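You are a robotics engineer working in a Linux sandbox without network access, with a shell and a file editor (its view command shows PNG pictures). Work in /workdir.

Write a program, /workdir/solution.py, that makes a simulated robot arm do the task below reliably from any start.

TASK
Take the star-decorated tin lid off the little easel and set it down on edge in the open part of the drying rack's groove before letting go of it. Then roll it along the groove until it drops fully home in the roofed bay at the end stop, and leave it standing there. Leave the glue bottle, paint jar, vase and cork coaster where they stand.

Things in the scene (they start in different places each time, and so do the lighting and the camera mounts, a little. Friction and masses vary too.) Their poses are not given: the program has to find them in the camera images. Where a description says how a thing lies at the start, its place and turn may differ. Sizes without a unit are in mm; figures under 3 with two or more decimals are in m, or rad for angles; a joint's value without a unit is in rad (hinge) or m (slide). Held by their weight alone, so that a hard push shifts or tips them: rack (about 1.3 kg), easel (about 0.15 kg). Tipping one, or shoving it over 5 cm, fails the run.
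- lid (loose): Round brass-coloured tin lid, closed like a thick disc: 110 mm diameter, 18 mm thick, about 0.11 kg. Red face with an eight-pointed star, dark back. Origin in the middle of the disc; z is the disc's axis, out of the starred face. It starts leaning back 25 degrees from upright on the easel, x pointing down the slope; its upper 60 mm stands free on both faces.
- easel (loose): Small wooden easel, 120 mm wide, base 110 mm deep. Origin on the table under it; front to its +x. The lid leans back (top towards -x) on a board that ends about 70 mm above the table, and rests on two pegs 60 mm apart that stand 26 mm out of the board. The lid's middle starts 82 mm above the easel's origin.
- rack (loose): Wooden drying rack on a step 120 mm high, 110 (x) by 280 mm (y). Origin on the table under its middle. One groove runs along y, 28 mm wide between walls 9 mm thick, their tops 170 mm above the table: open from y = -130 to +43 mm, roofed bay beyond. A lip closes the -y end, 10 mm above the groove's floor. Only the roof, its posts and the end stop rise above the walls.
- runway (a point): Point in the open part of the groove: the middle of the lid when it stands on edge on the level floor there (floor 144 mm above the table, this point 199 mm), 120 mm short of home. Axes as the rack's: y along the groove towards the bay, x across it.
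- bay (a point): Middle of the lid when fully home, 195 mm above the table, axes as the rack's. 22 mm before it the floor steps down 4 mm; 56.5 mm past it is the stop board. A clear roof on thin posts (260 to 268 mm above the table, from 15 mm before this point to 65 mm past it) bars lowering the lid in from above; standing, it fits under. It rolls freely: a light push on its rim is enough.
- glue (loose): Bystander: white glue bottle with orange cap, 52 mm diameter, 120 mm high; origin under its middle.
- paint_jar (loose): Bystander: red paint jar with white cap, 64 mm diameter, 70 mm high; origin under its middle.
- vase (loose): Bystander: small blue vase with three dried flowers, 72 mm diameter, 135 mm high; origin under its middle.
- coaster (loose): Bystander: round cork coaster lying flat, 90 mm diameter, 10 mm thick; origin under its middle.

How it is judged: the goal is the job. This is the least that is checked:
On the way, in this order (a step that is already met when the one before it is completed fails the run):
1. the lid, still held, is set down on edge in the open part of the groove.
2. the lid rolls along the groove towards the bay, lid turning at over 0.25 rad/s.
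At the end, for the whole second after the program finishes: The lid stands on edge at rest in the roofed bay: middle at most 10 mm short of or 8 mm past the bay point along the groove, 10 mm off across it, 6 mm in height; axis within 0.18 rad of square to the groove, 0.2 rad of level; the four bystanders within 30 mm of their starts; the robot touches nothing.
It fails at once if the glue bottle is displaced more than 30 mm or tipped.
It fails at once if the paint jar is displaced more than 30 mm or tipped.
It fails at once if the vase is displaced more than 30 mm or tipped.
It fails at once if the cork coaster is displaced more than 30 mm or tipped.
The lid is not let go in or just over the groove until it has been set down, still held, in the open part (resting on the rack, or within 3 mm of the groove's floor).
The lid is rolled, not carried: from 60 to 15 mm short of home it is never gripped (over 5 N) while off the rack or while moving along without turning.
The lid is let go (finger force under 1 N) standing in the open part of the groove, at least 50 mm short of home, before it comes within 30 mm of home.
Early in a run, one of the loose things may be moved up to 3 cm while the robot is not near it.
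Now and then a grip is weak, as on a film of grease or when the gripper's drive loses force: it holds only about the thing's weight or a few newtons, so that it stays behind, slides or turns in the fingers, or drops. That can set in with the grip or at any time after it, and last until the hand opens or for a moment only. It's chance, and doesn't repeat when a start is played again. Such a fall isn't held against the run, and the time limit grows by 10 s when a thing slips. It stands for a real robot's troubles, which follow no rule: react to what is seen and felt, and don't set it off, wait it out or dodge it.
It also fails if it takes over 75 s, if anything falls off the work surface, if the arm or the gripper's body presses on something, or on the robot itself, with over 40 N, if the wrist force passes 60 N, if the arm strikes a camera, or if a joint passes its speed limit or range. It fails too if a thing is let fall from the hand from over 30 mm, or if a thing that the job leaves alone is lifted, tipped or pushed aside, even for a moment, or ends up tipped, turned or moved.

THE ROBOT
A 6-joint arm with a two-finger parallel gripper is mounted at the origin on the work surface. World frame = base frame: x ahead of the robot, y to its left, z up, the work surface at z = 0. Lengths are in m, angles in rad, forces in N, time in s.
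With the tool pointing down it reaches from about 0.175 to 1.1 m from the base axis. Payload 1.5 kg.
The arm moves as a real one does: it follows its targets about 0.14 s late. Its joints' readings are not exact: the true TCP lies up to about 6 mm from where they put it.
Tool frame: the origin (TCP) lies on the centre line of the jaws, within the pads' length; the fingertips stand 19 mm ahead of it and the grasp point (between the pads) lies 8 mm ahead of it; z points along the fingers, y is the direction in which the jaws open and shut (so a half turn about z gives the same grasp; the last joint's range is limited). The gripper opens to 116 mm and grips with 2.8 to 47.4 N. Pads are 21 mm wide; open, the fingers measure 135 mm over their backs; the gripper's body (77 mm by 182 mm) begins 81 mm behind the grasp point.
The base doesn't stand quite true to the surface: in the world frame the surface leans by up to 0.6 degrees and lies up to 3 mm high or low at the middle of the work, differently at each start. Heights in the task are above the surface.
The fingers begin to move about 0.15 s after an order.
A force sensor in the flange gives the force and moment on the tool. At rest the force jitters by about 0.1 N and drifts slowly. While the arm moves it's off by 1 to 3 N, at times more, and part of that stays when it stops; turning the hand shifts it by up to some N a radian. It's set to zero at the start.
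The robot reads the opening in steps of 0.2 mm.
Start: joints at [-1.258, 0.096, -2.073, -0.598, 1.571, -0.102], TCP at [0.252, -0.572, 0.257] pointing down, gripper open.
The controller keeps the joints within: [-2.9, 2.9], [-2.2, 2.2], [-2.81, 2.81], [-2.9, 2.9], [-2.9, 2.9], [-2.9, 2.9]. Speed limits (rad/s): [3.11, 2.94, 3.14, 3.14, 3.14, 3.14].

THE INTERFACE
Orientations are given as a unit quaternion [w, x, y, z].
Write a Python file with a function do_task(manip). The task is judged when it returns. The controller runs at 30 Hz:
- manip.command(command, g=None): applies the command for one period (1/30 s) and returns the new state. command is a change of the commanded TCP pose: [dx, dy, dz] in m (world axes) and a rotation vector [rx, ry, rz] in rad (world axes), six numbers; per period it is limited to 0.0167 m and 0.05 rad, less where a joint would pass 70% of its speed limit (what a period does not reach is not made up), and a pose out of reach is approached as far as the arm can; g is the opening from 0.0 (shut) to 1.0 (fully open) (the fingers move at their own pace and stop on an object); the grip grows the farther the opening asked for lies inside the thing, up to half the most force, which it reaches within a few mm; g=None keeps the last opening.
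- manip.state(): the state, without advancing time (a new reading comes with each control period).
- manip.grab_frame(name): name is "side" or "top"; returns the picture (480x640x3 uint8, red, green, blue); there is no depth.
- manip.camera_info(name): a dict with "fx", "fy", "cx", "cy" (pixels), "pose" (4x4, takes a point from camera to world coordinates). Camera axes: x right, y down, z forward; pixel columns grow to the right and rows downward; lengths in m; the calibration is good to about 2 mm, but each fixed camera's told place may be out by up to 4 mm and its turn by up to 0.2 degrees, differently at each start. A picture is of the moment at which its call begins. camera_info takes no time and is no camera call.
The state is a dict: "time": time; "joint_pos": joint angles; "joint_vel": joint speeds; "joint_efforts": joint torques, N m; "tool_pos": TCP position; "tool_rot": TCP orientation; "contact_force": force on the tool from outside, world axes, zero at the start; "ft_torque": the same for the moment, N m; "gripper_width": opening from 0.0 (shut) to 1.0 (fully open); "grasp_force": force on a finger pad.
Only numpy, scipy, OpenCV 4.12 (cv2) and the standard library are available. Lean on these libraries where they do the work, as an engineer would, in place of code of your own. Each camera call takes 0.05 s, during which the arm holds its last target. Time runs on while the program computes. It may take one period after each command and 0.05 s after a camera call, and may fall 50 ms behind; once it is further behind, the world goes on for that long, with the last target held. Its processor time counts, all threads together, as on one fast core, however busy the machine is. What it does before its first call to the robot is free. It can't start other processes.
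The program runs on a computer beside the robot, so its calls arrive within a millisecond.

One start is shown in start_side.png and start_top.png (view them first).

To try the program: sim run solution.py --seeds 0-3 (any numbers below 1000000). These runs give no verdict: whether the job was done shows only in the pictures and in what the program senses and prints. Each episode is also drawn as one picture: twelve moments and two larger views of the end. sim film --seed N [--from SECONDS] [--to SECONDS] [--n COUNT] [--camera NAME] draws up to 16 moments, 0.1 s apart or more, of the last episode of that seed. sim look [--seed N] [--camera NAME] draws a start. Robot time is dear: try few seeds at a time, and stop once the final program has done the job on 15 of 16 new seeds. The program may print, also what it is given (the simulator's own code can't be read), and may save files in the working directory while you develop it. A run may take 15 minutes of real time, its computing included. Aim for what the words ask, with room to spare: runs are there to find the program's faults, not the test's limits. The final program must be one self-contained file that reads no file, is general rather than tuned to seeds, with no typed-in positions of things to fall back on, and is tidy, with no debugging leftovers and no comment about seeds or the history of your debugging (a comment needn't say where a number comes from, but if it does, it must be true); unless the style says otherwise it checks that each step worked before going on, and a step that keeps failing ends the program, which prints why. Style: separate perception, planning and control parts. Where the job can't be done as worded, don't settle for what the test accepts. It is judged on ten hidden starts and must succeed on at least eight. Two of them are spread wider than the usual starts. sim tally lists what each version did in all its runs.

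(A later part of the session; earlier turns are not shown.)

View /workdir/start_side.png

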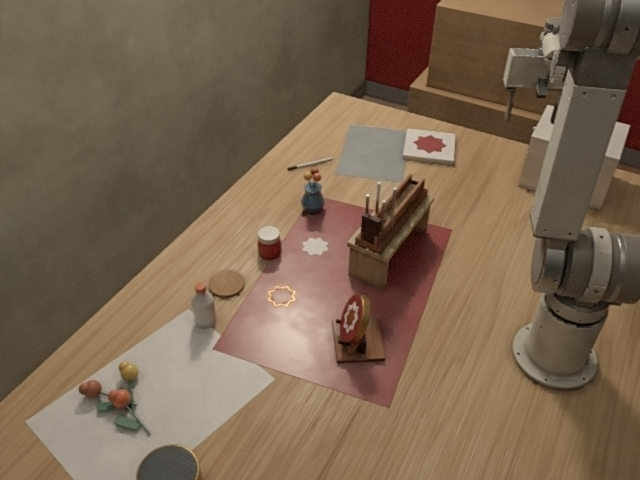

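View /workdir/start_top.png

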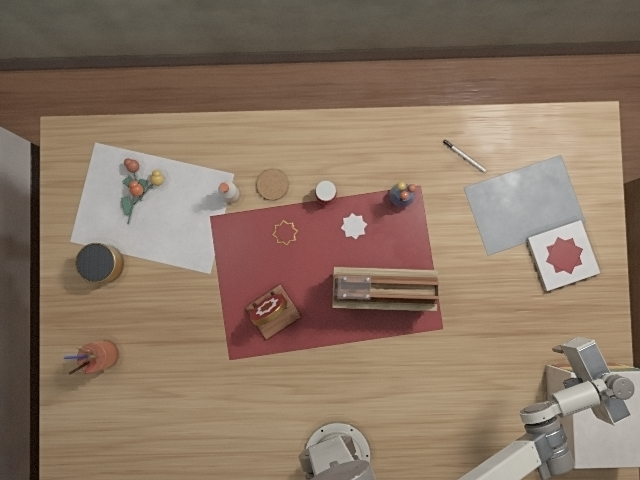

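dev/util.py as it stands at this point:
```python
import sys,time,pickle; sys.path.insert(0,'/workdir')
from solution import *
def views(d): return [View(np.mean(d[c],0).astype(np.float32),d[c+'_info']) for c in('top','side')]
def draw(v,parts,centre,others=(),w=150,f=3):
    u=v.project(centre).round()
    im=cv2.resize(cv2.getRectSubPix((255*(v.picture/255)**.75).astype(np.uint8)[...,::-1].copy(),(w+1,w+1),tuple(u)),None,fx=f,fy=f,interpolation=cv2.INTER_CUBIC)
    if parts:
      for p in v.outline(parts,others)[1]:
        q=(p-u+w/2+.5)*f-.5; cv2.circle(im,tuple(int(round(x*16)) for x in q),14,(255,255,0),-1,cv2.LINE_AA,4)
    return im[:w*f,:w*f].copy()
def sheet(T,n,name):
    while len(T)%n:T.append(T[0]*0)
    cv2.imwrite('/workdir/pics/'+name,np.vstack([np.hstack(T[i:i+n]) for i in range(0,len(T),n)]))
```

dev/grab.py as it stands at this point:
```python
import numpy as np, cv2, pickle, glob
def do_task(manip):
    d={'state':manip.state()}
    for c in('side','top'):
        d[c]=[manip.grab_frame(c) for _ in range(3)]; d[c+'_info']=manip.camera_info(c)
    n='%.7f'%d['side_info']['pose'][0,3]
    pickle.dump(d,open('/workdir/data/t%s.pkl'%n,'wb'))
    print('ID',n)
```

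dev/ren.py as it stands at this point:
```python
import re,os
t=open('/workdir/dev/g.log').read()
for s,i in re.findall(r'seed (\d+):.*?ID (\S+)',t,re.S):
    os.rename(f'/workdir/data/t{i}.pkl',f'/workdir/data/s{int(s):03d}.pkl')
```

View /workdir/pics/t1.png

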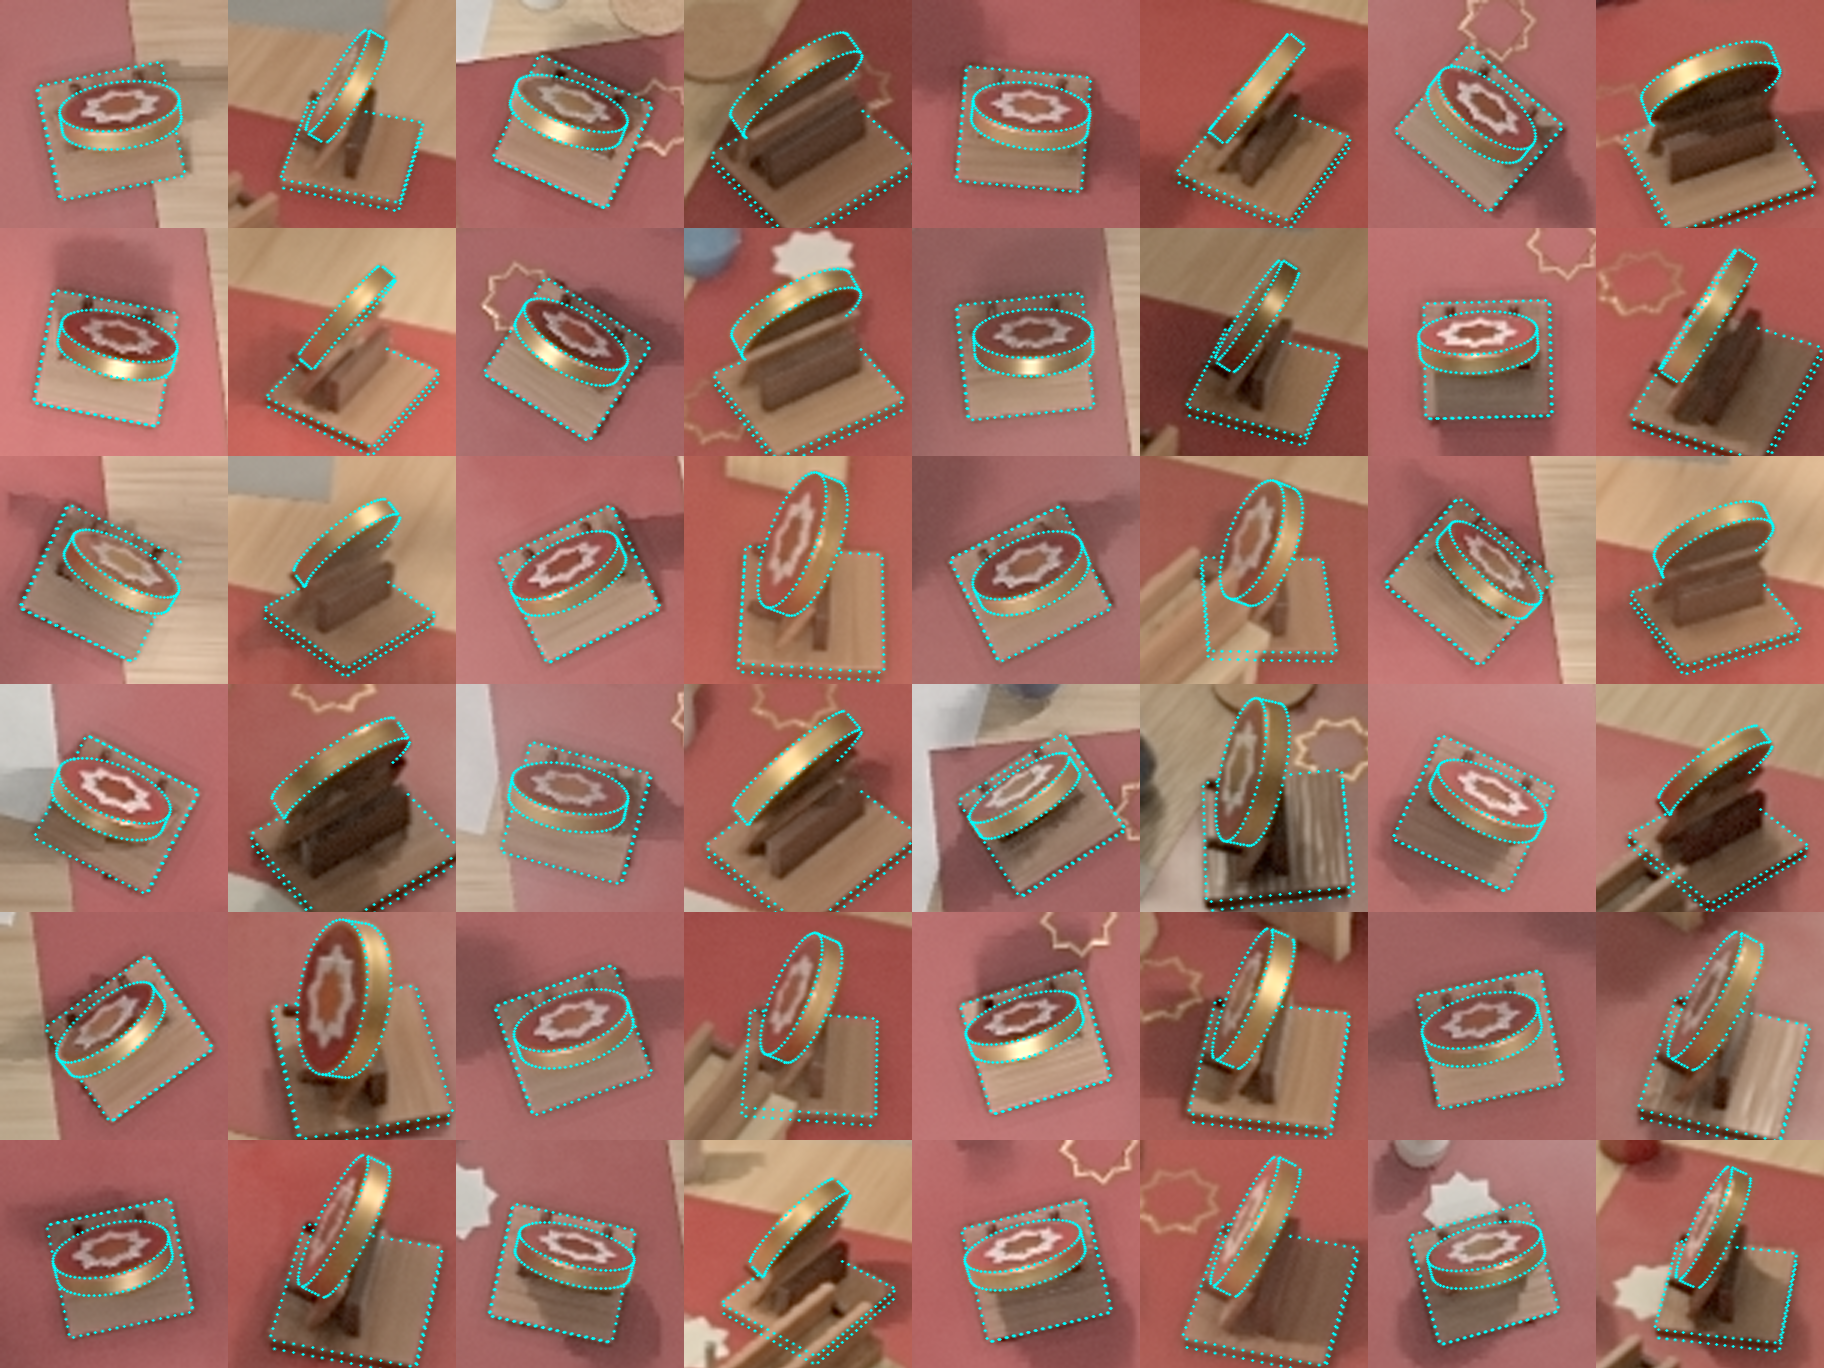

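```bash
cd /workdir; cat > dev/wrap.py <<'E'

import pickle as _pk
class _M:
    def __init__(s,m): s.m=m; s.log=[]; s.shots=[]; s.job=None; s.g=1.0; s.t0=None
    def state(s): return s.m.state()
    def camera_info(s,n): return s.m.camera_info(n)
    def grab_frame(s,n):
        f=s.m.grab_frame(n); s.shots.append((s.m.state(),n,f)); return f
    def command(s,c,g=None):
        if g is not None: s.g=g
        g=_hook(s,g)
        st=s.m.command(c,g); s.log.append((st,np.array(c),s.g)); return st
def _hook(s,g): return g
#HOOK
_do=do_task; _J=Job.__init__
def do_task(m):
    w=_M(m); ev=[]
    def init(self,man): _J(self,man); w.job=self
    Job.__init__=init; rep=Job.report
    def report(self,t):
        rep(self,t); ev.append((self.robot.state['time'],t,dict(rack=self.rack,easel=self.easel,lid=self.lid,held=self.held,offset=self.robot.offset,shift=None if self.views is None else self.views[1].shift,n=len(w.shots))))
    Job.report=report
    try: _do(w)
    finally:
        n='%.7f'%m.camera_info('side')['pose'][0,3]; print('ID',n)
        _pk.dump(dict(log=w.log,shots=w.shots,ev=ev,info={c:m.camera_info(c) for c in('top','side')}),open('/workdir/data/t%s.pkl'%n,'wb'))
E
cat > dev/go.sh <<'E'
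#!/bin/bash
# usage: go.sh seeds [hookfile]
cd /workdir; cat solution.py dev/wrap.py > dev/logged.py; [ -n "$2" ] && cat $2 >> dev/logged.py
sim run dev/logged.py --seeds $1 > dev/g.log; grep -v '^    ID' dev/g.log | sed 's/(forces smoothed.*limit)//'
python3 - <<'P'
import re,os
t=open('/workdir/dev/g.log').read()
for b in re.split(r'(?m)^(?=seed \d+:)',t):
    m=re.match(r'seed (\d+):.*?ID (\S+)',b,re.S)
    if m: os.rename(f'/workdir/data/t{m[2]}.pkl',f'/workdir/data/r{int(m[1]):03d}.pkl')
P
E
chmod +x dev/go.sh; dev/go.sh 0-1
```

```text
seed 0: ran (26.59 s, 1.43 s of it while the program computed)
  peaks : {'wrist_N': 5.46, 'joint_speed': 0.34}
  printed:
      0.2 s  rack at [0.539 0.134] 0.63, easel at [ 0.526 -0.253] 0.44
      4.0 s  easel 0.47 [-0.  -0.8  0.  -0.4 -2.6  2. ]
      4.0 s  hand [ 2.4  2.4 -1.5] 0.48 shift [2.4 1.7]
      6.8 s  grip 18.0 23.6
     11.8 s  rack 0.57 [  2.8 -17.3  -0.   -2.5  -0.5  -1.3]
     11.8 s  hand [ 3.2  3.5 -2.6] 0.49 shift [2.7 1.1]
     11.8 s  held 0.41 [-0.5  0.  27.8] [ 3.3 -0.  30.3]
     16.1 s  down False True [  1.2 -55.5 197.4]
     18.5 s  hand [ 4.   0.9 -3.9] 0.54 shift [2.8 1.1]
     18.5 s  lid 0.51 [ -0.4 -58.1 199.5]
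     25.2 s  lid False False 0.44 [ -0.4  65.4 195.2]
seed 1: ran (18.8 s, 1.73 s of it while the program computed)
  peaks : {'wrist_N': 15.36, 'joint_speed': 0.39}
  printed:
      0.2 s  rack at [ 0.537 -0.121] 0.63, easel at [0.629 0.22 ] 0.50
      6.6 s  easel 0.49 [ 0.  -0.1  0.   0.2  0.2 -9.1]
      6.6 s  hand [-6.3  5.4 -3.9] 0.49 shift [ 0.1 -2.5]
      9.4 s  grip 18.0 23.5
     14.0 s  rack 0.56 [23.  -9.8 -0.   0.1  1.3  1.8]
     14.0 s  hand [-4.2  6.5 -3.6] 0.46 shift [-0.3 -2.7]
     14.0 s  held 0.36 [-0.4 -0.  28.2] [ 1.6 -0.3 15.4]
     17.5 s  down True True [  2.3 -57.4 213.4]
     17.5 s  giving up: the lid did not go down
seed 0 drawn, picture: /workdir/pics/film_53_0.png
seed 1 drawn, picture: /workdir/pics/film_53_1.png
2 run
```

View /workdir/pics/film_53_0.png

```bash
cd /workdir; cat >> dev/util.py <<'E'
def run(s): return pickle.load(open('/workdir/data/r%03d.pkl'%s,'rb'))
def tp(s,off=0): return pose(s['tool_pos']+off,Rotation.from_quat(s['tool_rot'],scalar_first=True).as_rotvec())
def at_event(d,key,k=0):
    t,txt,e=[x for x in d['ev'] if x[1].startswith(key)][k];n=e['n'];sh=d['shots'][n-4:n]
    V=[View(np.mean([x[2] for x in sh if x[1]==c],0).astype(np.float32),d['info'][c]) for c in('top','side')];V[1].shift=e['shift']
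    st=sh[-1][0];tool=tp(st,e['offset']);rob=arm_parts(st['joint_pos'])+placed(hand_parts(st['gripper_width']*.116),tool)
    return V,e,tool,rob
def trace(d,a,b,k=1):
    for st,c,g in d['log'][::k]:
        if a<=st['time']<=b: print('%.2f'%st['time'],(st['tool_pos']*1000).round(1),(c[:3]*1000).round(2),st['contact_force'].round(1),st['ft_torque'].round(2),'w %.1f f %.1f'%(st['gripper_width']*116,st['grasp_force']))
E
cat > dev/t6.py <<'E'
from util import *
T=[]
for s in(0,1):
    d=run(s);V,e,tool,rob=at_event(d,'held');L=tool@e['held']
    for v in V:T+=[draw(v,[],L[:3,3],w=90,f=5),draw(v,[(LID,L)],L[:3,3],rob,w=90,f=5)]
d=run(0)
for k in(0,1):
    V,e,tool,rob=at_event(d,'lid',k);L=e['lid']
    for v in V:T+=[draw(v,[],L[:3,3],w=90,f=5),draw(v,[(LID,L)],L[:3,3],rob+placed(RACK_PARTS,e['rack']),w=90,f=5)]
sheet(T,4,'t6.png');trace(d,5.5,7.6,2);print();trace(d,13,16.4,2);print();trace(d,19.5,24,4);print();trace(run(1),15.6,17.5)
E
python3 dev/t6.py
```

View /workdir/pics/t6.png

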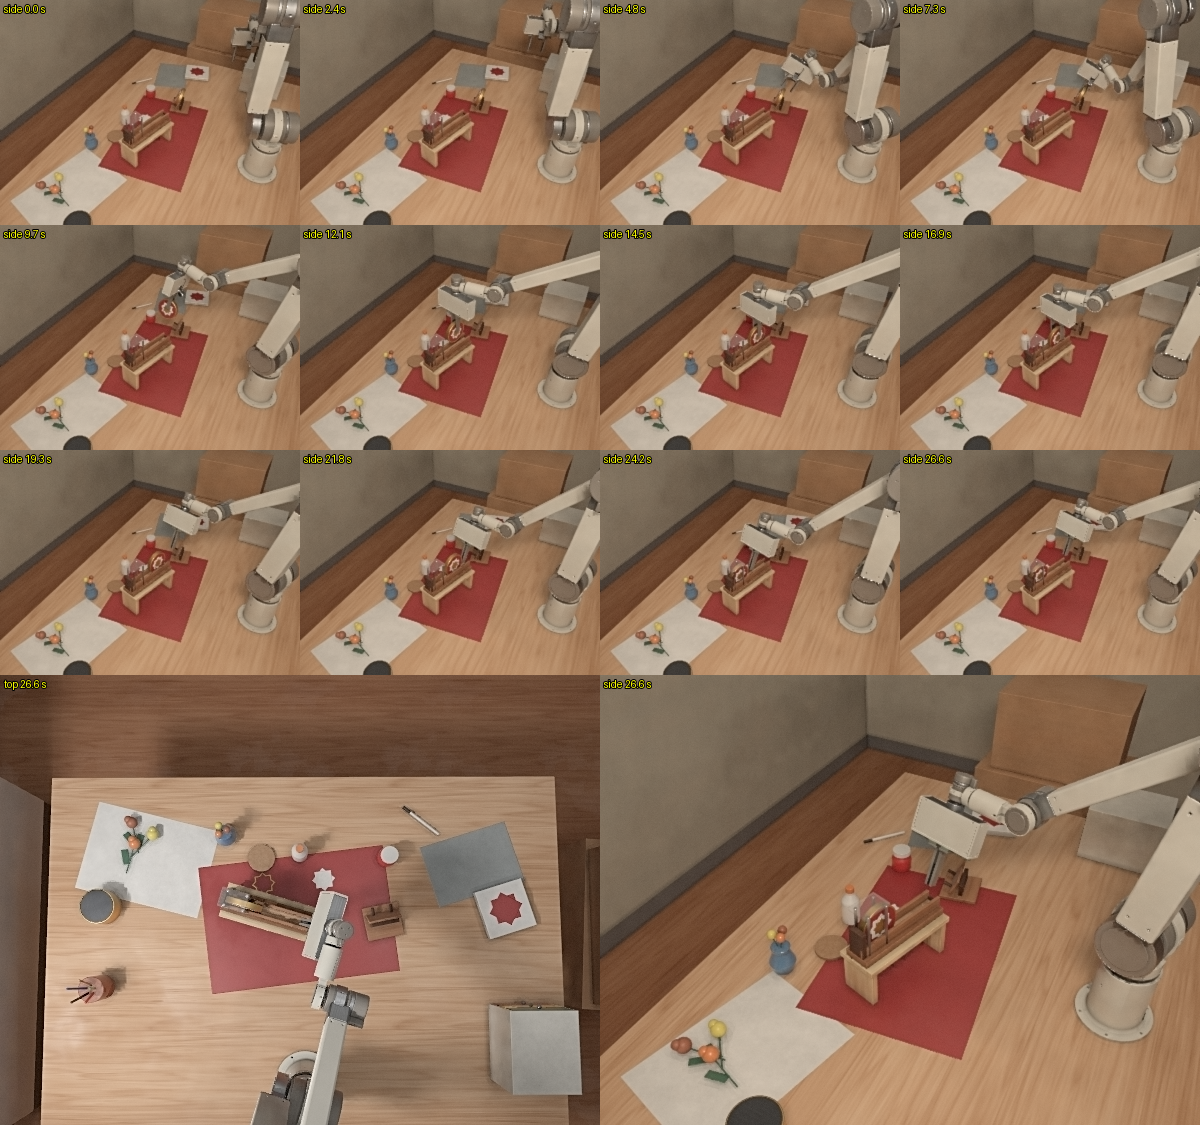

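```text
5.52 [ 498.4 -261.5  136.8] [ 0.95  0.18 -2.04] [ 0.5 -0.9  2.1] [-0.08  0.24 -0.02] w 60.0 f 0.0
5.58 [ 500.5 -261.1  132.8] [ 0.95  0.18 -2.04] [ 0.7 -0.4  1.9] [-0.07  0.24 -0.  ] w 60.0 f 0.0
5.65 [ 502.5 -260.7  128.8] [ 0.95  0.18 -2.04] [ 0.5 -0.2  2. ] [-0.07  0.24 -0.01] w 60.0 f 0.0
5.72 [ 504.5 -260.4  124.8] [ 0.95  0.18 -2.04] [ 1.3 -0.8  1.7] [-0.06  0.23 -0.01] w 60.0 f 0.0
5.78 [ 506.5 -260.1  120.8] [ 0.91  0.18 -1.97] [ 1.1 -0.9  1.9] [-0.04  0.24 -0.01] w 60.0 f 0.0
5.85 [ 508.4 -259.7  116.8] [ 0.59  0.11 -1.28] [ 1.2 -0.4  1.4] [-0.06  0.24 -0.02] w 60.0 f 0.0
5.92 [ 510.1 -259.4  113. ] [ 0.15  0.03 -0.33] [ 1.5 -0.6  1.7] [-0.08  0.24 -0.03] w 60.0 f 0.0
5.98 [ 511.2 -259.   110. ] [0. 0. 0.] [ 1.2 -0.2  1.6] [-0.05  0.24  0.  ] w 60.0 f 0.0
6.05 [ 511.7 -258.9  108.5] [0. 0. 0.] [ 1.  -0.3  1.5] [-0.05  0.24 -0.02] w 60.0 f 0.0
6.12 [ 512.  -258.9  108.4] [0. 0. 0.] [ 1.  -0.1  1.3] [-0.05  0.24 -0.  ] w 60.0 f 0.0
6.18 [ 512.1 -259.   108.6] [0. 0. 0.] [ 0.9 -0.2  1.6] [-0.06  0.25  0.  ] w 60.0 f 0.0
6.25 [ 512.2 -259.   108.6] [0. 0. 0.] [ 1.  -0.1  1.5] [-0.05  0.24 -0.02] w 60.0 f 0.0
6.32 [ 512.2 -259.   108.7] [0. 0. 0.] [ 1.1 -0.3  1.3] [-0.07  0.25  0.  ] w 59.5 f 0.0
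6.38 [ 512.2 -259.   108.7] [0. 0. 0.] [ 1.1 -0.1  1.3] [-0.07  0.24  0.01] w 53.9 f 0.0
6.45 [ 512.2 -259.   108.7] [0. 0. 0.] [ 1.  -0.1  1.4] [-0.06  0.24 -0.01] w 45.8 f 0.0
6.52 [ 512.2 -259.   108.7] [0. 0. 0.] [ 1.1 -0.2  1.4] [-0.07  0.24  0.01] w 37.3 f 0.0
6.58 [ 512.2 -259.   108.7] [0. 0. 0.] [ 1.3 -0.1  1.6] [-0.06  0.25 -0.  ] w 28.6 f 0.0
6.65 [ 512.2 -259.1  108.7] [0. 0. 0.] [ 1.  -0.2  1.2] [-0.06  0.24 -0.01] w 19.8 f 0.0
6.72 [ 512.2 -259.1  108.8] [0. 0. 0.] [0.5 0.1 1.5] [0.04 0.3  0.06] w 18.0 f 23.6
6.78 [ 512.2 -259.1  108.8] [0. 0. 0.] [0.6 0.6 1.7] [0.05 0.29 0.06] w 18.0 f 23.6
6.85 [ 512.2 -259.1  108.7] [-0.09 -0.02  0.19] [0.9 0.4 1.7] [0.06 0.3  0.07] w 18.0 f 23.6
6.92 [ 512.2 -259.1  108.8] [-0.43 -0.08  0.92] [0.6 0.3 1.4] [0.07 0.3  0.05] w 18.0 f 23.6
6.98 [ 512.2 -259.1  108.8] [-0.95 -0.18  2.05] [0.8 0.5 1.1] [0.05 0.29 0.06] w 18.0 f 23.6
7.05 [ 512.4 -259.3  110.1] [-1.41 -0.27  3.04] [ 1.1 -0.6 -0. ] [-0.09  0.36 -0.02] w 18.0 f 23.6
7.12 [ 512.4 -259.4  113.8] [-1.61 -0.31  3.48] [ 1.3  0.2 -0.2] [-0.08  0.34  0.01] w 18.0 f 23.6
7.18 [ 511.  -260.3  120.2] [-1.63 -0.32  3.52] [1.2 0.1 0.1] [-0.1   0.33 -0.02] w 18.0 f 23.6
7.25 [ 508.2 -260.9  127.7] [-1.63 -0.32  3.52] [ 1.  -0.1 -0.8] [-0.09  0.35 -0.01] w 18.0 f 23.6
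7.32 [ 504.9 -261.6  135.1] [-1.63 -0.32  3.52] [ 1.5 -0.1  0.1] [-0.08  0.35 -0.  ] w 18.0 f 23.6
7.38 [ 501.6 -262.3  142.4] [-1.63 -0.32  3.52] [ 1.3 -0.3  0.2] [-0.08  0.36  0.01] w 18.0 f 23.6
7.45 [ 498.3 -263.   149.6] [-1.55 -0.3   3.33] [ 1.2  0.2 -0. ] [-0.07  0.35 -0.01] w 18.0 f 23.6
7.52 [ 495.1 -263.7  156.7] [-1.21 -0.23  2.6 ] [ 1.4 -0.2  0. ] [-0.07  0.36 -0.01] w 18.0 f 23.6
7.58 [ 492.2 -264.4  163.5] [-0.68 -0.13  1.46] [ 1.8 -0.2 -0.2] [-0.07  0.36 -0.01] w 18.0 f 23.6

13.02 [521.3  58.2 265.1] [ 0.    0.   -0.82] [-5.2 -9.6 -1. ] [-0.29  0.18  0.11] w 18.0 f 23.6
13.08 [521.   58.3 263.1] [ 0.    0.   -0.82] [-5.2 -9.2 -0.6] [-0.28  0.19  0.11] w 18.0 f 23.6
13.15 [520.8  58.3 261.1] [ 0.    0.   -0.82] [-5.3 -9.5 -1.1] [-0.28  0.19  0.11] w 18.0 f 23.6
13.22 [520.7  58.3 259.3] [ 0.    0.   -0.82] [-5.8 -9.5 -0.8] [-0.3   0.2   0.11] w 18.0 f 23.6
13.28 [520.7  58.3 257.7] [ 0.    0.   -0.82] [-6.  -9.7 -1.2] [-0.31  0.2   0.11] w 18.0 f 23.6
13.35 [520.8  58.3 256.1] [ 0.    0.   -0.82] [-5.7 -9.5 -0.7] [-0.29  0.2   0.11] w 18.0 f 23.6
13.42 [520.8  58.3 254.6] [ 0.    0.   -0.82] [-5.9 -9.  -0.8] [-0.28  0.21  0.1 ] w 18.0 f 23.6
13.48 [520.8  58.3 253. ] [ 0.    0.   -0.82] [-6.3 -8.9 -0.9] [-0.29  0.2   0.1 ] w 18.0 f 23.6
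13.55 [520.8  58.3 251.3] [ 0.    0.   -0.82] [-5.9 -9.  -1. ] [-0.28  0.19  0.09] w 18.0 f 23.6
13.62 [520.8  58.3 249.7] [ 0.    0.   -0.82] [-5.8 -9.2 -1.2] [-0.29  0.2   0.1 ] w 18.0 f 23.6
13.68 [520.8  58.3 248.1] [ 0.    0.   -0.82] [-5.4 -9.2 -0.9] [-0.29  0.18  0.11] w 18.0 f 23.6
13.75 [520.8  58.3 246.4] [ 0.    0.   -0.82] [-5.8 -9.3 -0.9] [-0.29  0.2   0.12] w 18.0 f 23.6
13.82 [520.8  58.3 244.8] [ 0.    0.   -0.79] [-5.6 -9.6 -1. ] [-0.29  0.2   0.1 ] w 18.0 f 23.6
13.88 [520.8  58.3 243.2] [ 0.    0.   -0.51] [-5.9 -9.4 -1.1] [-0.29  0.2   0.11] w 18.0 f 23.6
13.95 [520.8  58.3 241.6] [ 0.    0.   -0.13] [-6.4 -9.2 -0.8] [-0.3   0.21  0.12] w 18.0 f 23.6
14.02 [520.7  58.3 240.4] [0. 0. 0.] [-6.  -9.2 -0.8] [-0.29  0.21  0.09] w 18.0 f 23.6
14.08 [520.6  58.3 239.9] [0. 0. 0.] [-5.9 -9.1 -0.8] [-0.27  0.2   0.1 ] w 18.0 f 23.6
14.15 [520.7  58.3 239.8] [0. 0. 0.] [-5.9 -8.8 -0.9] [-0.28  0.2   0.1 ] w 18.0 f 23.6
14.22 [520.8  58.3 239.9] [ 0.    0.   -0.01] [-5.9 -9.3 -0.8] [-0.29  0.2   0.11] w 18.0 f 23.6
14.28 [520.8  58.3 239.9] [ 0.    0.   -0.09] [-6.  -9.1 -0.9] [-0.29  0.2   0.1 ] w 18.0 f 23.6
14.35 [520.9  58.3 239.9] [ 0.    0.   -0.19] [-5.9 -9.3 -0.8] [-0.3  0.2  0.1] w 18.0 f 23.6
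14.42 [521.   58.3 240. ] [ 0.    0.   -0.23] [-5.8 -8.9 -0.8] [-0.29  0.21  0.1 ] w 18.0 f 23.6
14.48 [521.2  58.3 240. ] [ 0.    0.   -0.23] [-6.  -9.2 -0.9] [-0.28  0.21  0.11] w 18.0 f 23.6
14.55 [521.3  58.3 239.6] [ 0.    0.   -0.23] [-5.9 -9.3 -0.8] [-0.3   0.2   0.09] w 18.0 f 23.6
14.62 [520.9  58.3 238.7] [ 0.    0.   -0.23] [-5.8 -9.5 -1. ] [-0.28  0.21  0.11] w 18.0 f 23.6
14.68 [520.7  58.3 237.9] [ 0.    0.   -0.23] [-5.9 -9.1 -1.2] [-0.28  0.2   0.11] w 18.0 f 23.6
14.75 [520.6  58.2 237.3] [ 0.    0.   -0.23] [-5.9 -9.5 -1.1] [-0.29  0.18  0.1 ] w 18.0 f 23.6
14.82 [520.7  58.3 236.9] [ 0.    0.   -0.23] [-5.8 -9.3 -1. ] [-0.29  0.18  0.1 ] w 18.0 f 23.6
14.88 [520.8  58.3 236.6] [ 0.    0.   -0.23] [-5.9 -9.5 -1.2] [-0.28  0.19  0.11] w 18.0 f 23.6
14.95 [520.8  58.1 236.2] [ 0.    0.   -0.23] [-5.8 -9.3 -1.2] [-0.29  0.19  0.09] w 18.0 f 23.6
15.02 [520.9  57.9 235.7] [ 0.    0.   -0.23] [-6.1 -9.5 -1.1] [-0.29  0.2   0.1 ] w 18.0 f 23.6
15.08 [520.9  57.8 235.3] [ 0.    0.   -0.23] [-6.  -9.  -0.9] [-0.3   0.19  0.11] w 18.0 f 23.6
15.15 [520.9  57.8 234.8] [ 0.    0.   -0.23] [-6.3 -9.2 -1. ] [-0.29  0.19  0.11] w 18.0 f 23.6
15.22 [520.9  57.8 234.3] [ 0.    0.   -0.23] [-5.7 -9.3 -1. ] [-0.28  0.2   0.1 ] w 18.0 f 23.6
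15.28 [520.9  57.8 233.9] [ 0.    0.   -0.23] [-5.7 -9.3 -0.9] [-0.29  0.2   0.12] w 18.0 f 23.6
15.35 [520.9  57.8 233.4] [ 0.    0.   -0.23] [-5.7 -9.7 -0.8] [-0.3   0.19  0.11] w 18.0 f 23.6
15.42 [520.9  57.8 232.9] [ 0.    0.   -0.23] [-6.3 -9.6 -0.8] [-0.28  0.19  0.11] w 18.0 f 23.6
15.48 [520.9  57.7 232.5] [ 0.    0.   -0.23] [-6.2 -9.3 -0.8] [-0.29  0.21  0.11] w 18.0 f 23.6
15.55 [520.9  57.8 232. ] [ 0.    0.   -0.23] [-5.9 -9.8 -1.2] [-0.3   0.2   0.11] w 18.0 f 23.6
15.62 [520.9  57.7 231.5] [ 0.    0.   -0.23] [-5.4 -9.6 -0.7] [-0.3   0.19  0.11] w 18.0 f 23.6
15.68 [520.9  57.8 231.1] [ 0.    0.   -0.23] [-5.1 -9.3 -1. ] [-0.29  0.18  0.12] w 18.0 f 23.6
15.75 [520.9  57.8 230.6] [ 0.    0.   -0.23] [-5.3 -9.5 -1.1] [-0.28  0.19  0.1 ] w 18.0 f 23.6
15.82 [521.2  57.7 230.6] [ 0.    0.   -0.23] [-6.4 -9.5  2.2] [-0.3   0.41  0.11] w 18.0 f 23.6
15.88 [521.6  57.7 230.5] [0.   0.   1.62] [-7.  -9.4  4.6] [-0.28  0.61  0.11] w 18.0 f 23.6
15.95 [521.6  57.7 230.5] [0. 0. 0.] [-7.4 -9.1  5.4] [-0.29  0.65  0.1 ] w 18.0 f 23.6
16.02 [521.6  57.7 230.5] [0. 0. 0.] [-7.4 -9.2  5.2] [-0.29  0.65  0.11] w 18.0 f 23.6
16.08 [521.6  57.7 230.5] [0. 0. 0.] [-7.5 -9.6  5.2] [-0.3   0.64  0.12] w 18.0 f 23.6
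16.15 [521.6  57.7 230.5] [0. 0. 0.] [-7.5 -9.4  5.2] [-0.3   0.64  0.1 ] w 18.0 f 23.6
16.22 [521.6  57.7 230.5] [0. 0. 0.] [-7.5 -9.3  5.4] [-0.3   0.64  0.11] w 18.0 f 23.6
16.28 [521.6  57.7 230.4] [0. 0. 0.] [-6.1 -9.2 -0.4] [-0.29  0.2   0.11] w 20.7 f 0.0
16.35 [521.6  57.7 230.5] [0. 0. 0.] [-5.8 -9.2  0.5] [-0.29  0.19  0.11] w 28.0 f 0.0

19.51 [485.5 -56.2 228.7] [-0.03  0.1  -3.29] [-5.3 -9.1 -1.4] [-0.53  0.24  0.14] w 2.1 f 0.0
19.64 [485.3 -56.1 215.7] [-0.01  0.04 -1.23] [-5.7 -8.1 -1.6] [-0.53  0.25  0.14] w 2.1 f 0.0
19.77 [484.5 -55.7 206.4] [0. 0. 0.] [-5.7 -8.7 -2.1] [-0.53  0.25  0.14] w 2.1 f 0.0
19.91 [485.1 -55.4 205.5] [0. 0. 0.] [-5.6 -8.9 -1.6] [-0.52  0.23  0.15] w 2.1 f 0.0
20.04 [485.4 -54.7 205.7] [ 0.27  0.89 -0.  ] [-5.8 -8.8 -1.5] [-0.52  0.24  0.14] w 2.1 f 0.0
20.18 [486.3 -52.5 206.2] [ 0.43  1.43 -0.  ] [-5.4 -9.2 -1.4] [-0.55  0.24  0.14] w 2.1 f 0.0
20.31 [488.1 -47.5 206.7] [ 0.43  1.43 -0.  ] [-5.7 -8.6 -2. ] [-0.54  0.24  0.12] w 2.1 f 0.0
20.44 [489.8 -41.6 206.3] [ 0.43  1.43 -0.  ] [-5.2 -8.7 -1.6] [-0.55  0.23  0.13] w 2.1 f 0.0
20.57 [490.9 -35.6 205.6] [ 0.43  1.43 -0.  ] [-5.3 -9.1 -1.9] [-0.54  0.25  0.14] w 2.1 f 0.0
20.71 [492.7 -30.  205.5] [ 0.43  1.43 -0.  ] [-5.5 -8.8 -2.4] [-0.55  0.24  0.14] w 2.1 f 0.0
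20.84 [494.3 -24.3 205.5] [ 0.43  1.43 -0.  ] [-5.6 -9.3 -1.7] [-0.54  0.25  0.15] w 2.1 f 0.0
20.98 [495.9 -18.6 205.3] [ 0.43  1.43 -0.  ] [-5.3 -9.3 -2.2] [-0.54  0.23  0.14] w 2.1 f 0.0
21.11 [497.5 -12.8 205.1] [ 0.43  1.43 -0.  ] [-5.1 -9.1 -1.4] [-0.54  0.25  0.15] w 2.1 f 0.0
21.24 [498.9  -7.  204.8] [ 0.43  1.43 -0.  ] [-5.3 -9.1 -1.5] [-0.53  0.25  0.13] w 2.1 f 0.0
21.38 [500.2  -1.1 204.4] [ 0.43  1.43 -0.  ] [-5.8 -9.  -1.3] [-0.53  0.24  0.13] w 2.1 f 0.0
21.51 [501.4   4.7 203.9] [ 0.43  1.43 -0.  ] [-5.9 -8.6 -2.2] [-0.54  0.24  0.13] w 2.1 f 0.0
21.64 [502.6  10.6 203.3] [ 0.43  1.43 -0.  ] [-5.6 -8.5 -2.1] [-0.54  0.23  0.14] w 2.1 f 0.0
21.77 [505.   16.2 204. ] [ 0.43  1.43 -0.  ] [-5.5 -8.6 -1.9] [-0.53  0.24  0.13] w 2.1 f 0.0
21.91 [507.8  21.6 205.1] [ 0.43  1.43 -0.  ] [-5.6 -9.1 -1.2] [-0.53  0.24  0.13] w 2.1 f 0.0
22.04 [509.8  27.4 205.3] [ 0.43  1.43 -0.  ] [-5.8 -8.9 -1.6] [-0.54  0.24  0.15] w 2.1 f 0.0
22.18 [511.7  33.1 205.4] [ 0.43  1.43 -0.  ] [-5.8 -9.1 -1.9] [-0.54  0.25  0.14] w 2.1 f 0.0
22.31 [513.5  38.8 205.5] [ 0.43  1.43 -0.  ] [-5.5 -8.8 -1.8] [-0.54  0.23  0.14] w 2.1 f 0.0
22.44 [515.2  44.4 205.4] [ 0.43  1.43 -0.  ] [-5.7 -8.8 -1.9] [-0.56  0.25  0.14] w 2.1 f 0.1
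22.57 [516.9  50.1 205.4] [ 0.43  1.43 -0.  ] [-6.  -8.8 -1.6] [-0.53  0.23  0.15] w 2.1 f 0.0
22.71 [518.7  55.8 205.4] [ 0.43  1.43 -0.  ] [-5.1 -9.  -1.8] [-0.55  0.24  0.14] w 2.1 f 0.0
22.84 [520.4  61.5 205.4] [ 0.43  1.43 -0.  ] [-5.2 -8.7 -1.9] [-0.52  0.25  0.13] w 2.1 f 0.0
22.98 [522.1  67.3 205.4] [ 0.43  1.43 -0.  ] [-6. -9. -2.] [-0.55  0.25  0.15] w 2.1 f 0.0
23.11 [523.8  73.  205.3] [ 0.43  1.43 -0.  ] [-5.9 -9.1 -1.7] [-0.54  0.25  0.13] w 2.1 f 0.0
23.24 [525.6  78.7 205.3] [ 0.43  1.43 -0.  ] [-6.1 -9.1 -1.6] [-0.52  0.26  0.15] w 2.1 f 0.0
23.38 [527.3  84.4 205.3] [ 0.43  1.43 -0.  ] [-5.7 -8.8 -1.9] [-0.55  0.25  0.13] w 2.1 f 0.0
23.51 [529.   90.2 205.3] [ 0.43  1.43 -0.  ] [-5.7 -8.4 -1.8] [-0.54  0.24  0.14] w 2.1 f 0.0
23.64 [530.7  95.8 205.3] [ 0.27  0.89 -0.  ] [-5.9 -9.  -2. ] [-0.54  0.25  0.14] w 2.1 f 0.0
23.77 [532.  100.3 205.2] [0. 0. 0.] [-5.6 -8.6 -1.5] [-0.51  0.25  0.14] w 2.1 f 0.0
23.91 [532.4 101.6 205.1] [0. 0. 0.] [-5.3 -9.2 -1.9] [-0.53  0.25  0.15] w 2.1 f 0.0

15.60 [ 581.8 -192.8  248.8] [ 0.    0.   -0.82] [-4.6  6.4 -1.3] [0.06 0.04 0.06] w 18.0 f 23.7
15.63 [ 582.1 -193.   248.3] [ 0.    0.   -0.82] [-4.5  6.4 -1.5] [0.06 0.03 0.07] w 18.0 f 23.7
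15.67 [ 582.3 -193.1  247.6] [ 0.    0.   -0.82] [-4.5  6.6 -1.2] [0.06 0.03 0.08] w 18.0 f 23.7
15.70 [ 582.3 -193.1  246.7] [ 0.    0.   -0.82] [-4.4  6.  -1.2] [0.05 0.02 0.09] w 18.0 f 23.7
15.73 [ 582.  -193.   245.6] [ 0.    0.   -0.82] [-4.2  7.1 -1.4] [0.06 0.02 0.08] w 18.0 f 23.7
15.77 [ 581.6 -192.8  244.2] [ 0.    0.   -0.82] [-4.   7.2 -1.6] [0.05 0.04 0.07] w 18.0 f 23.7
15.80 [ 581.1 -192.6  242.9] [ 0.    0.   -0.82] [-4.   6.6 -1.6] [0.06 0.04 0.08] w 18.0 f 23.7
15.83 [ 580.7 -192.4  241.5] [ 0.    0.   -0.82] [-4.2  6.5 -1.3] [0.07 0.04 0.06] w 18.0 f 23.7
15.87 [ 580.3 -192.3  240.2] [ 0.    0.   -0.82] [-4.5  6.2 -1.2] [0.07 0.04 0.08] w 18.0 f 23.7
15.90 [ 580.  -192.1  239.1] [ 0.    0.   -0.82] [-4.2  6.6 -1.5] [0.05 0.03 0.08] w 18.0 f 23.7
15.93 [ 579.9 -192.   238. ] [ 0.    0.   -0.82] [-4.3  6.8 -0.9] [0.07 0.04 0.07] w 18.0 f 23.7
15.97 [ 579.7 -192.   237. ] [ 0.    0.   -0.82] [-4.4  6.6 -0.8] [0.07 0.04 0.08] w 18.0 f 23.7
16.00 [ 579.6 -192.   236.1] [ 0.    0.   -0.82] [-4.2  6.1 -1. ] [0.06 0.03 0.08] w 18.0 f 23.7
16.03 [ 579.6 -191.9  235.2] [ 0.    0.   -0.82] [-4.8  6.3 -1. ] [0.06 0.03 0.08] w 18.0 f 23.7
16.07 [ 579.6 -191.9  234.4] [ 0.    0.   -0.82] [-4.6  6.4 -1.2] [0.07 0.03 0.08] w 18.0 f 23.7
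16.10 [ 579.5 -191.9  233.5] [ 0.    0.   -0.82] [-4.3  6.2 -0.9] [0.06 0.02 0.08] w 18.0 f 23.7
16.13 [ 579.5 -191.9  232.7] [ 0.    0.   -0.82] [-4.6  6.5 -1.2] [0.06 0.02 0.07] w 18.0 f 23.7
16.17 [ 580.  -192.1  232.5] [ 0.    0.   -0.82] [-6.8  8.6 11.4] [0.47 0.74 0.06] w 18.0 f 23.7
16.20 [ 580.6 -192.4  232.5] [ 0.    0.   -0.79] [-6.6  7.9  9.1] [0.41 0.54 0.08] w 18.0 f 23.7
16.23 [ 581.1 -192.7  232.5] [0.   0.   6.48] [-6.8  8.3 12.9] [0.5  0.75 0.07] w 18.0 f 23.7
16.27 [ 581.3 -192.7  232.5] [ 0.    0.   -0.01] [-6.8  8.3 13.7] [0.53 0.76 0.07] w 18.0 f 23.7
16.30 [ 581.3 -192.7  232.5] [ 0.    0.   -0.04] [-6.6  8.4 13.1] [0.54 0.7  0.06] w 18.0 f 23.7
16.33 [ 581.3 -192.7  232.5] [ 0.    0.   -0.09] [-6.5  8.5 13.1] [0.52 0.69 0.09] w 18.0 f 23.7
16.37 [ 581.3 -192.7  232.5] [ 0.    0.   -0.15] [-6.7  8.2 13. ] [0.53 0.7  0.08] w 18.0 f 23.7
16.40 [ 581.3 -192.7  232.5] [ 0.    0.   -0.19] [-6.4  8.2 12.9] [0.51 0.7  0.06] w 18.0 f 23.7
16.43 [ 581.3 -192.7  232.5] [ 0.    0.   -0.22] [-6.7  8.4 13.1] [0.52 0.7  0.07] w 18.0 f 23.7
16.47 [ 581.3 -192.7  232.5] [ 0.    0.   -0.23] [-6.6  8.4 13.1] [0.51 0.71 0.08] w 18.0 f 23.7
16.50 [ 581.3 -192.7  232.5] [ 0.    0.   -0.23] [-6.6  8.3 13.1] [0.53 0.7  0.07] w 18.0 f 23.7
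16.53 [ 581.3 -192.7  232.5] [ 0.    0.   -0.23] [-6.6  8.6 12.9] [0.51 0.7  0.08] w 18.0 f 23.7
16.57 [ 581.3 -192.7  232.5] [ 0.    0.   -0.23] [-6.8  8.3 13. ] [0.53 0.69 0.07] w 18.0 f 23.7
16.60 [ 581.3 -192.7  232.5] [ 0.    0.   -0.23] [-6.6  8.4 12.9] [0.52 0.7  0.07] w 18.0 f 23.7
16.63 [ 581.3 -192.7  232.5] [ 0.    0.   -0.23] [-6.5  8.3 12.8] [0.53 0.71 0.07] w 18.0 f 23.7
16.67 [ 581.3 -192.7  232.5] [ 0.    0.   -0.23] [-6.6  8.3 12.8] [0.51 0.69 0.07] w 18.0 f 23.7
16.70 [ 581.3 -192.7  232.5] [ 0.    0.   -0.23] [-6.9  8.4 13. ] [0.54 0.69 0.07] w 18.0 f 23.7
16.73 [ 581.3 -192.8  232.5] [ 0.    0.   -0.23] [-6.5  8.2 13.1] [0.54 0.7  0.08] w 18.0 f 23.7
16.77 [ 581.3 -192.7  232.5] [ 0.    0.   -0.23] [-6.8  8.2 13. ] [0.52 0.7  0.08] w 18.0 f 23.7
16.80 [ 581.3 -192.7  232.5] [ 0.    0.   -0.23] [-6.7  8.3 12.9] [0.53 0.71 0.07] w 18.0 f 23.7
16.83 [ 581.3 -192.7  232.5] [ 0.    0.   -0.23] [-6.7  8.3 12.7] [0.54 0.7  0.08] w 18.0 f 23.7
16.87 [ 581.3 -192.7  232.5] [ 0.    0.   -0.23] [-6.5  8.2 13. ] [0.53 0.69 0.08] w 18.0 f 23.7
16.90 [ 581.3 -192.7  232.5] [ 0.    0.   -0.23] [-6.5  8.4 13. ] [0.52 0.7  0.08] w 18.0 f 23.7
16.93 [ 581.3 -192.7  232.5] [ 0.    0.   -0.23] [-6.5  8.4 12.8] [0.51 0.71 0.08] w 18.0 f 23.7
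16.97 [ 581.3 -192.7  232.5] [ 0.    0.   -0.23] [-6.5  8.3 13. ] [0.53 0.7  0.07] w 18.0 f 23.7
17.00 [ 581.3 -192.7  232.5] [ 0.    0.   -0.23] [-6.6  8.5 13.2] [0.53 0.7  0.08] w 18.0 f 23.7
17.03 [ 581.3 -192.8  232.5] [ 0.    0.   -0.23] [-6.4  8.2 13.1] [0.53 0.71 0.08] w 18.0 f 23.7
17.07 [ 581.3 -192.7  232.5] [ 0.    0.   -0.23] [-6.8  8.3 12.8] [0.53 0.69 0.07] w 18.0 f 23.7
17.10 [ 581.3 -192.7  232.5] [ 0.    0.   -0.23] [-6.9  8.6 12.6] [0.54 0.75 0.07] w 18.0 f 23.7
17.13 [ 581.4 -192.8  232.5] [ 0.    0.   -0.23] [-6.3  8.2 10.2] [0.48 0.54 0.07] w 18.0 f 23.7
17.17 [ 581.5 -192.8  232.5] [ 0.    0.   -0.23] [-6.3  8.1 11.3] [0.49 0.59 0.07] w 18.0 f 23.7
17.20 [ 581.7 -192.9  232.5] [ 0.    0.   -0.23] [-6.6  8.5 12.5] [0.55 0.71 0.07] w 18.0 f 23.7
17.23 [ 581.9 -193.   232.5] [ 0.    0.   -0.23] [-6.9  8.6 13.9] [0.58 0.81 0.08] w 18.0 f 23.7
17.27 [ 582.  -193.1  232.5] [ 0.    0.   -0.23] [-7.1  8.7 14.7] [0.61 0.87 0.08] w 18.0 f 23.7
17.30 [ 582.2 -193.1  232.5] [0.   0.   6.49] [-7.2  8.9 15.5] [0.61 0.83 0.08] w 18.0 f 23.7
17.33 [ 582.2 -193.1  232.5] [0. 0. 0.] [-7.6  8.9 15. ] [0.62 0.86 0.06] w 18.0 f 23.7
17.37 [ 582.2 -193.1  232.5] [0. 0. 0.] [-6.9  8.6 15. ] [0.62 0.85 0.07] w 18.0 f 23.7
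17.40 [ 582.2 -193.1  232.5] [0. 0. 0.] [-7.1  8.7 15.3] [0.61 0.85 0.08] w 18.0 f 23.7
17.43 [ 582.1 -193.1  232.5] [0. 0. 0.] [-6.2  8.4 14.1] [0.51 0.57 0.08] w 18.0 f 23.7
17.47 [ 582.  -193.   232.5] [0. 0. 0.] [-3.5  7.6 11.5] [ 0.28 -0.15  0.07] w 18.0 f 23.7
17.50 [ 581.9 -193.   232.5] [0. 0. 0.] [-1.6  7.   8.5] [ 0.11 -0.64  0.08] w 18.0 f 23.7
```

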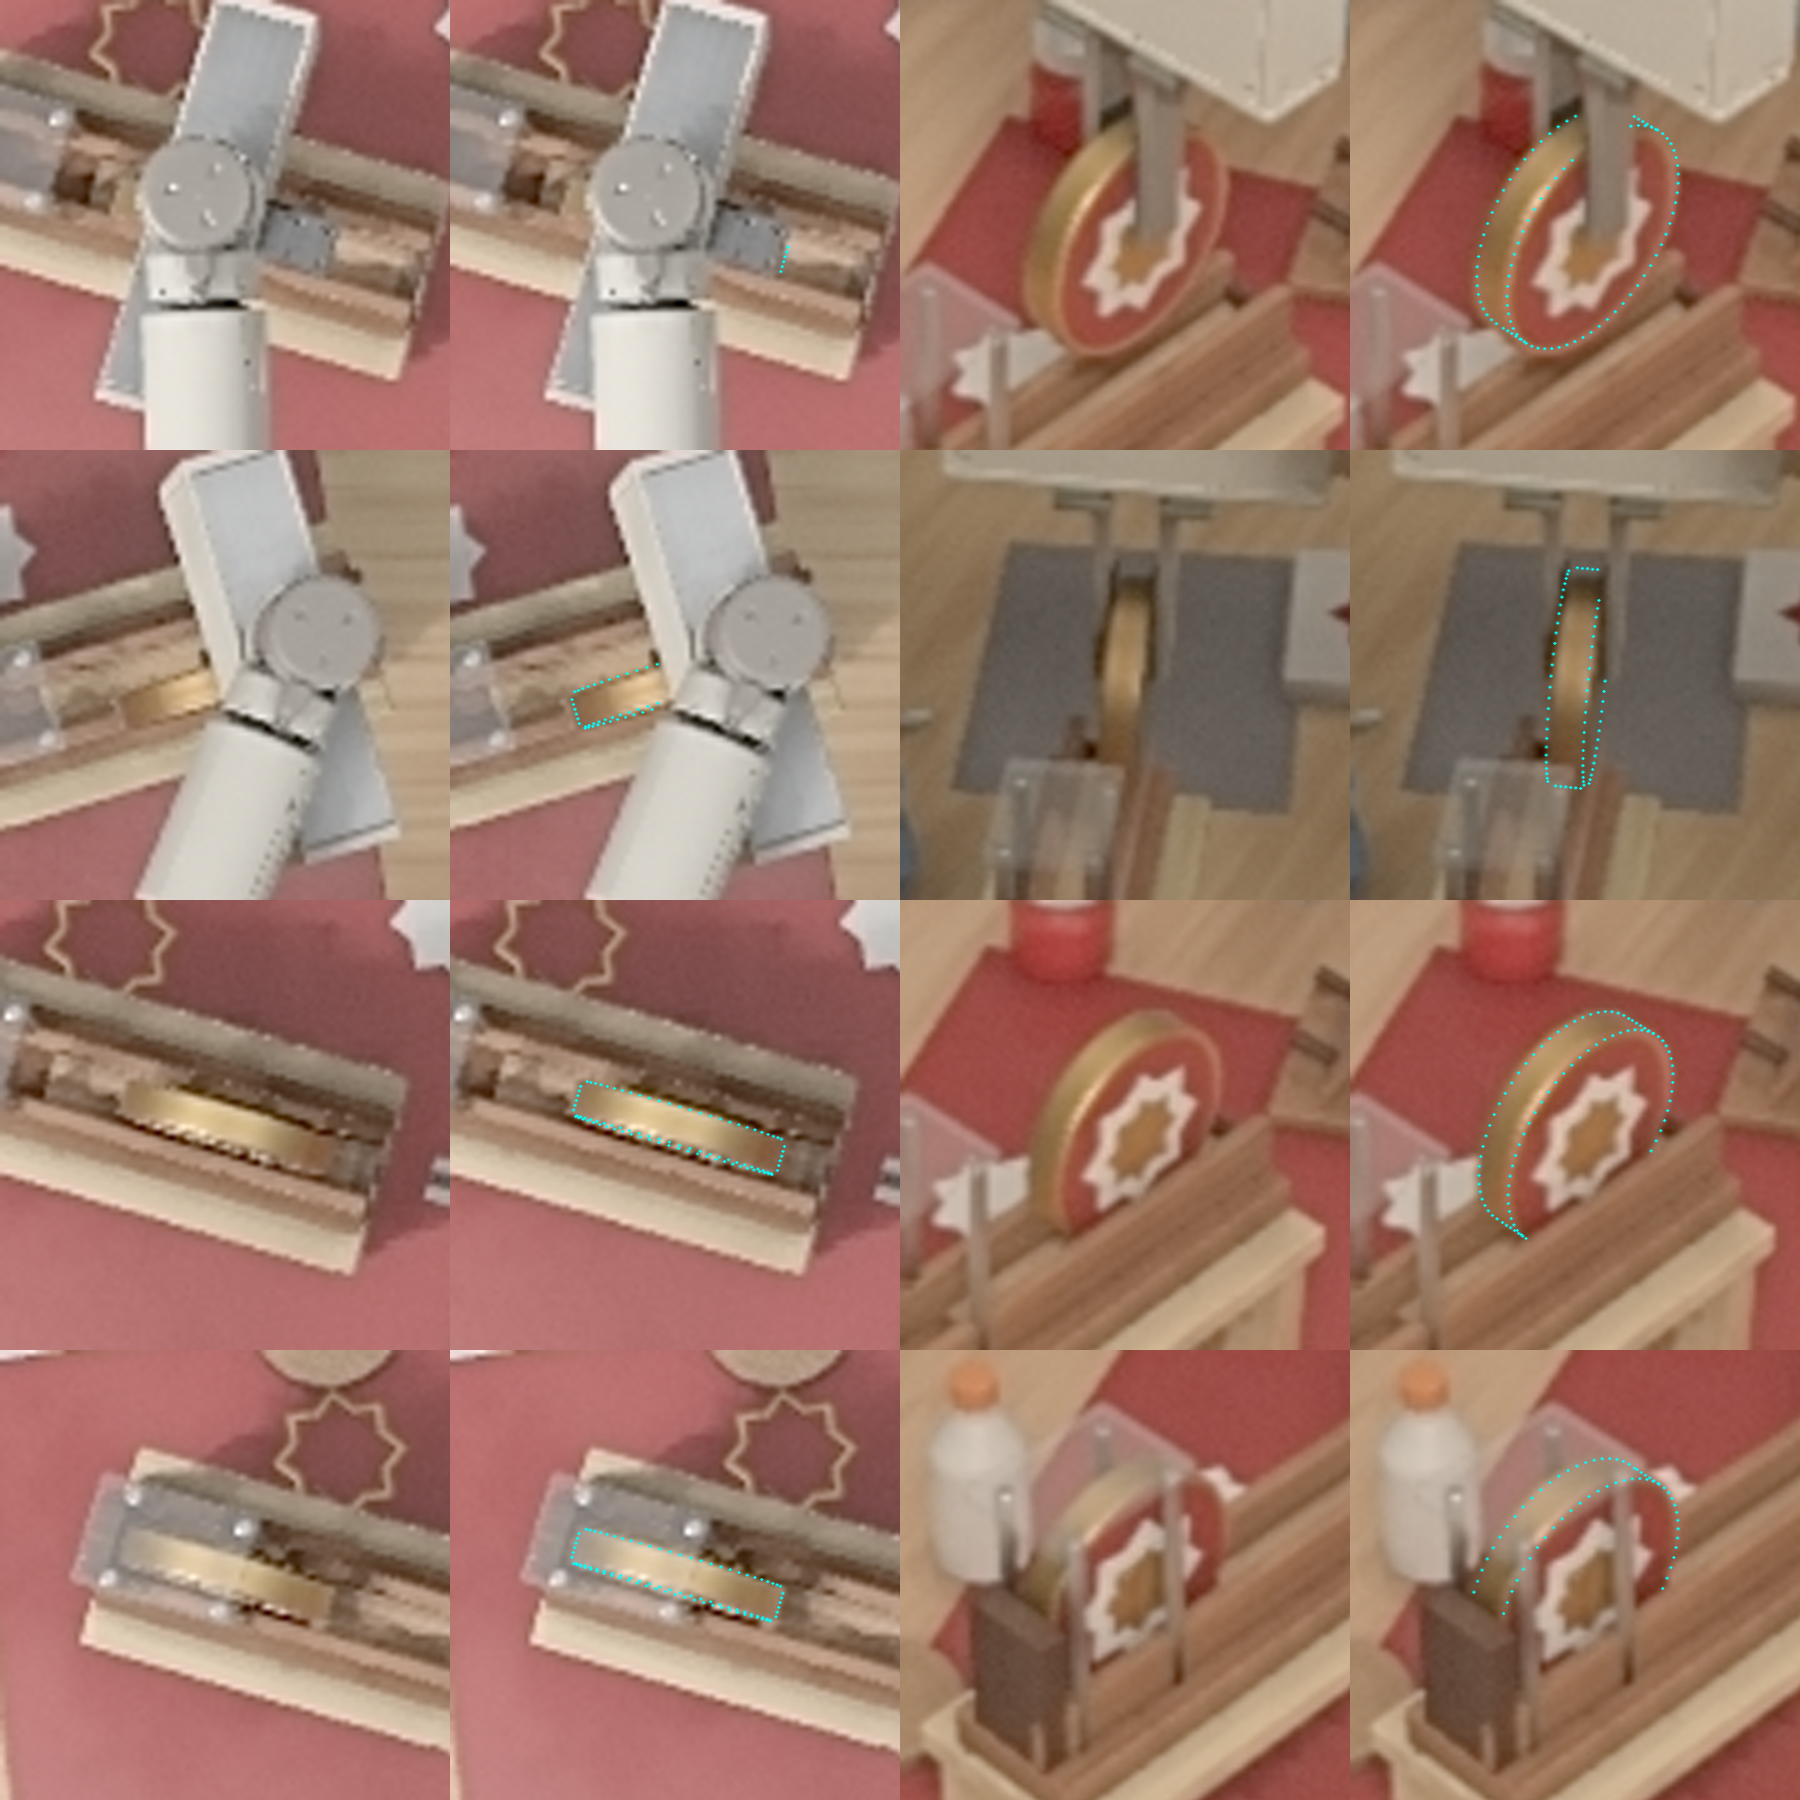

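```bash
cd /workdir; sim film --seed 0 --from 21.2 --to 24.2 --n 16 --camera side; python3 -c "
import cv2,glob,os
f=max(glob.glob('pics/*'),key=os.path.getmtime);print(f,cv2.imread(f).shape)"
```

```text
picture: /workdir/pics/part_0_0.png
pics/part_0_0.png (900, 1200, 3)
```

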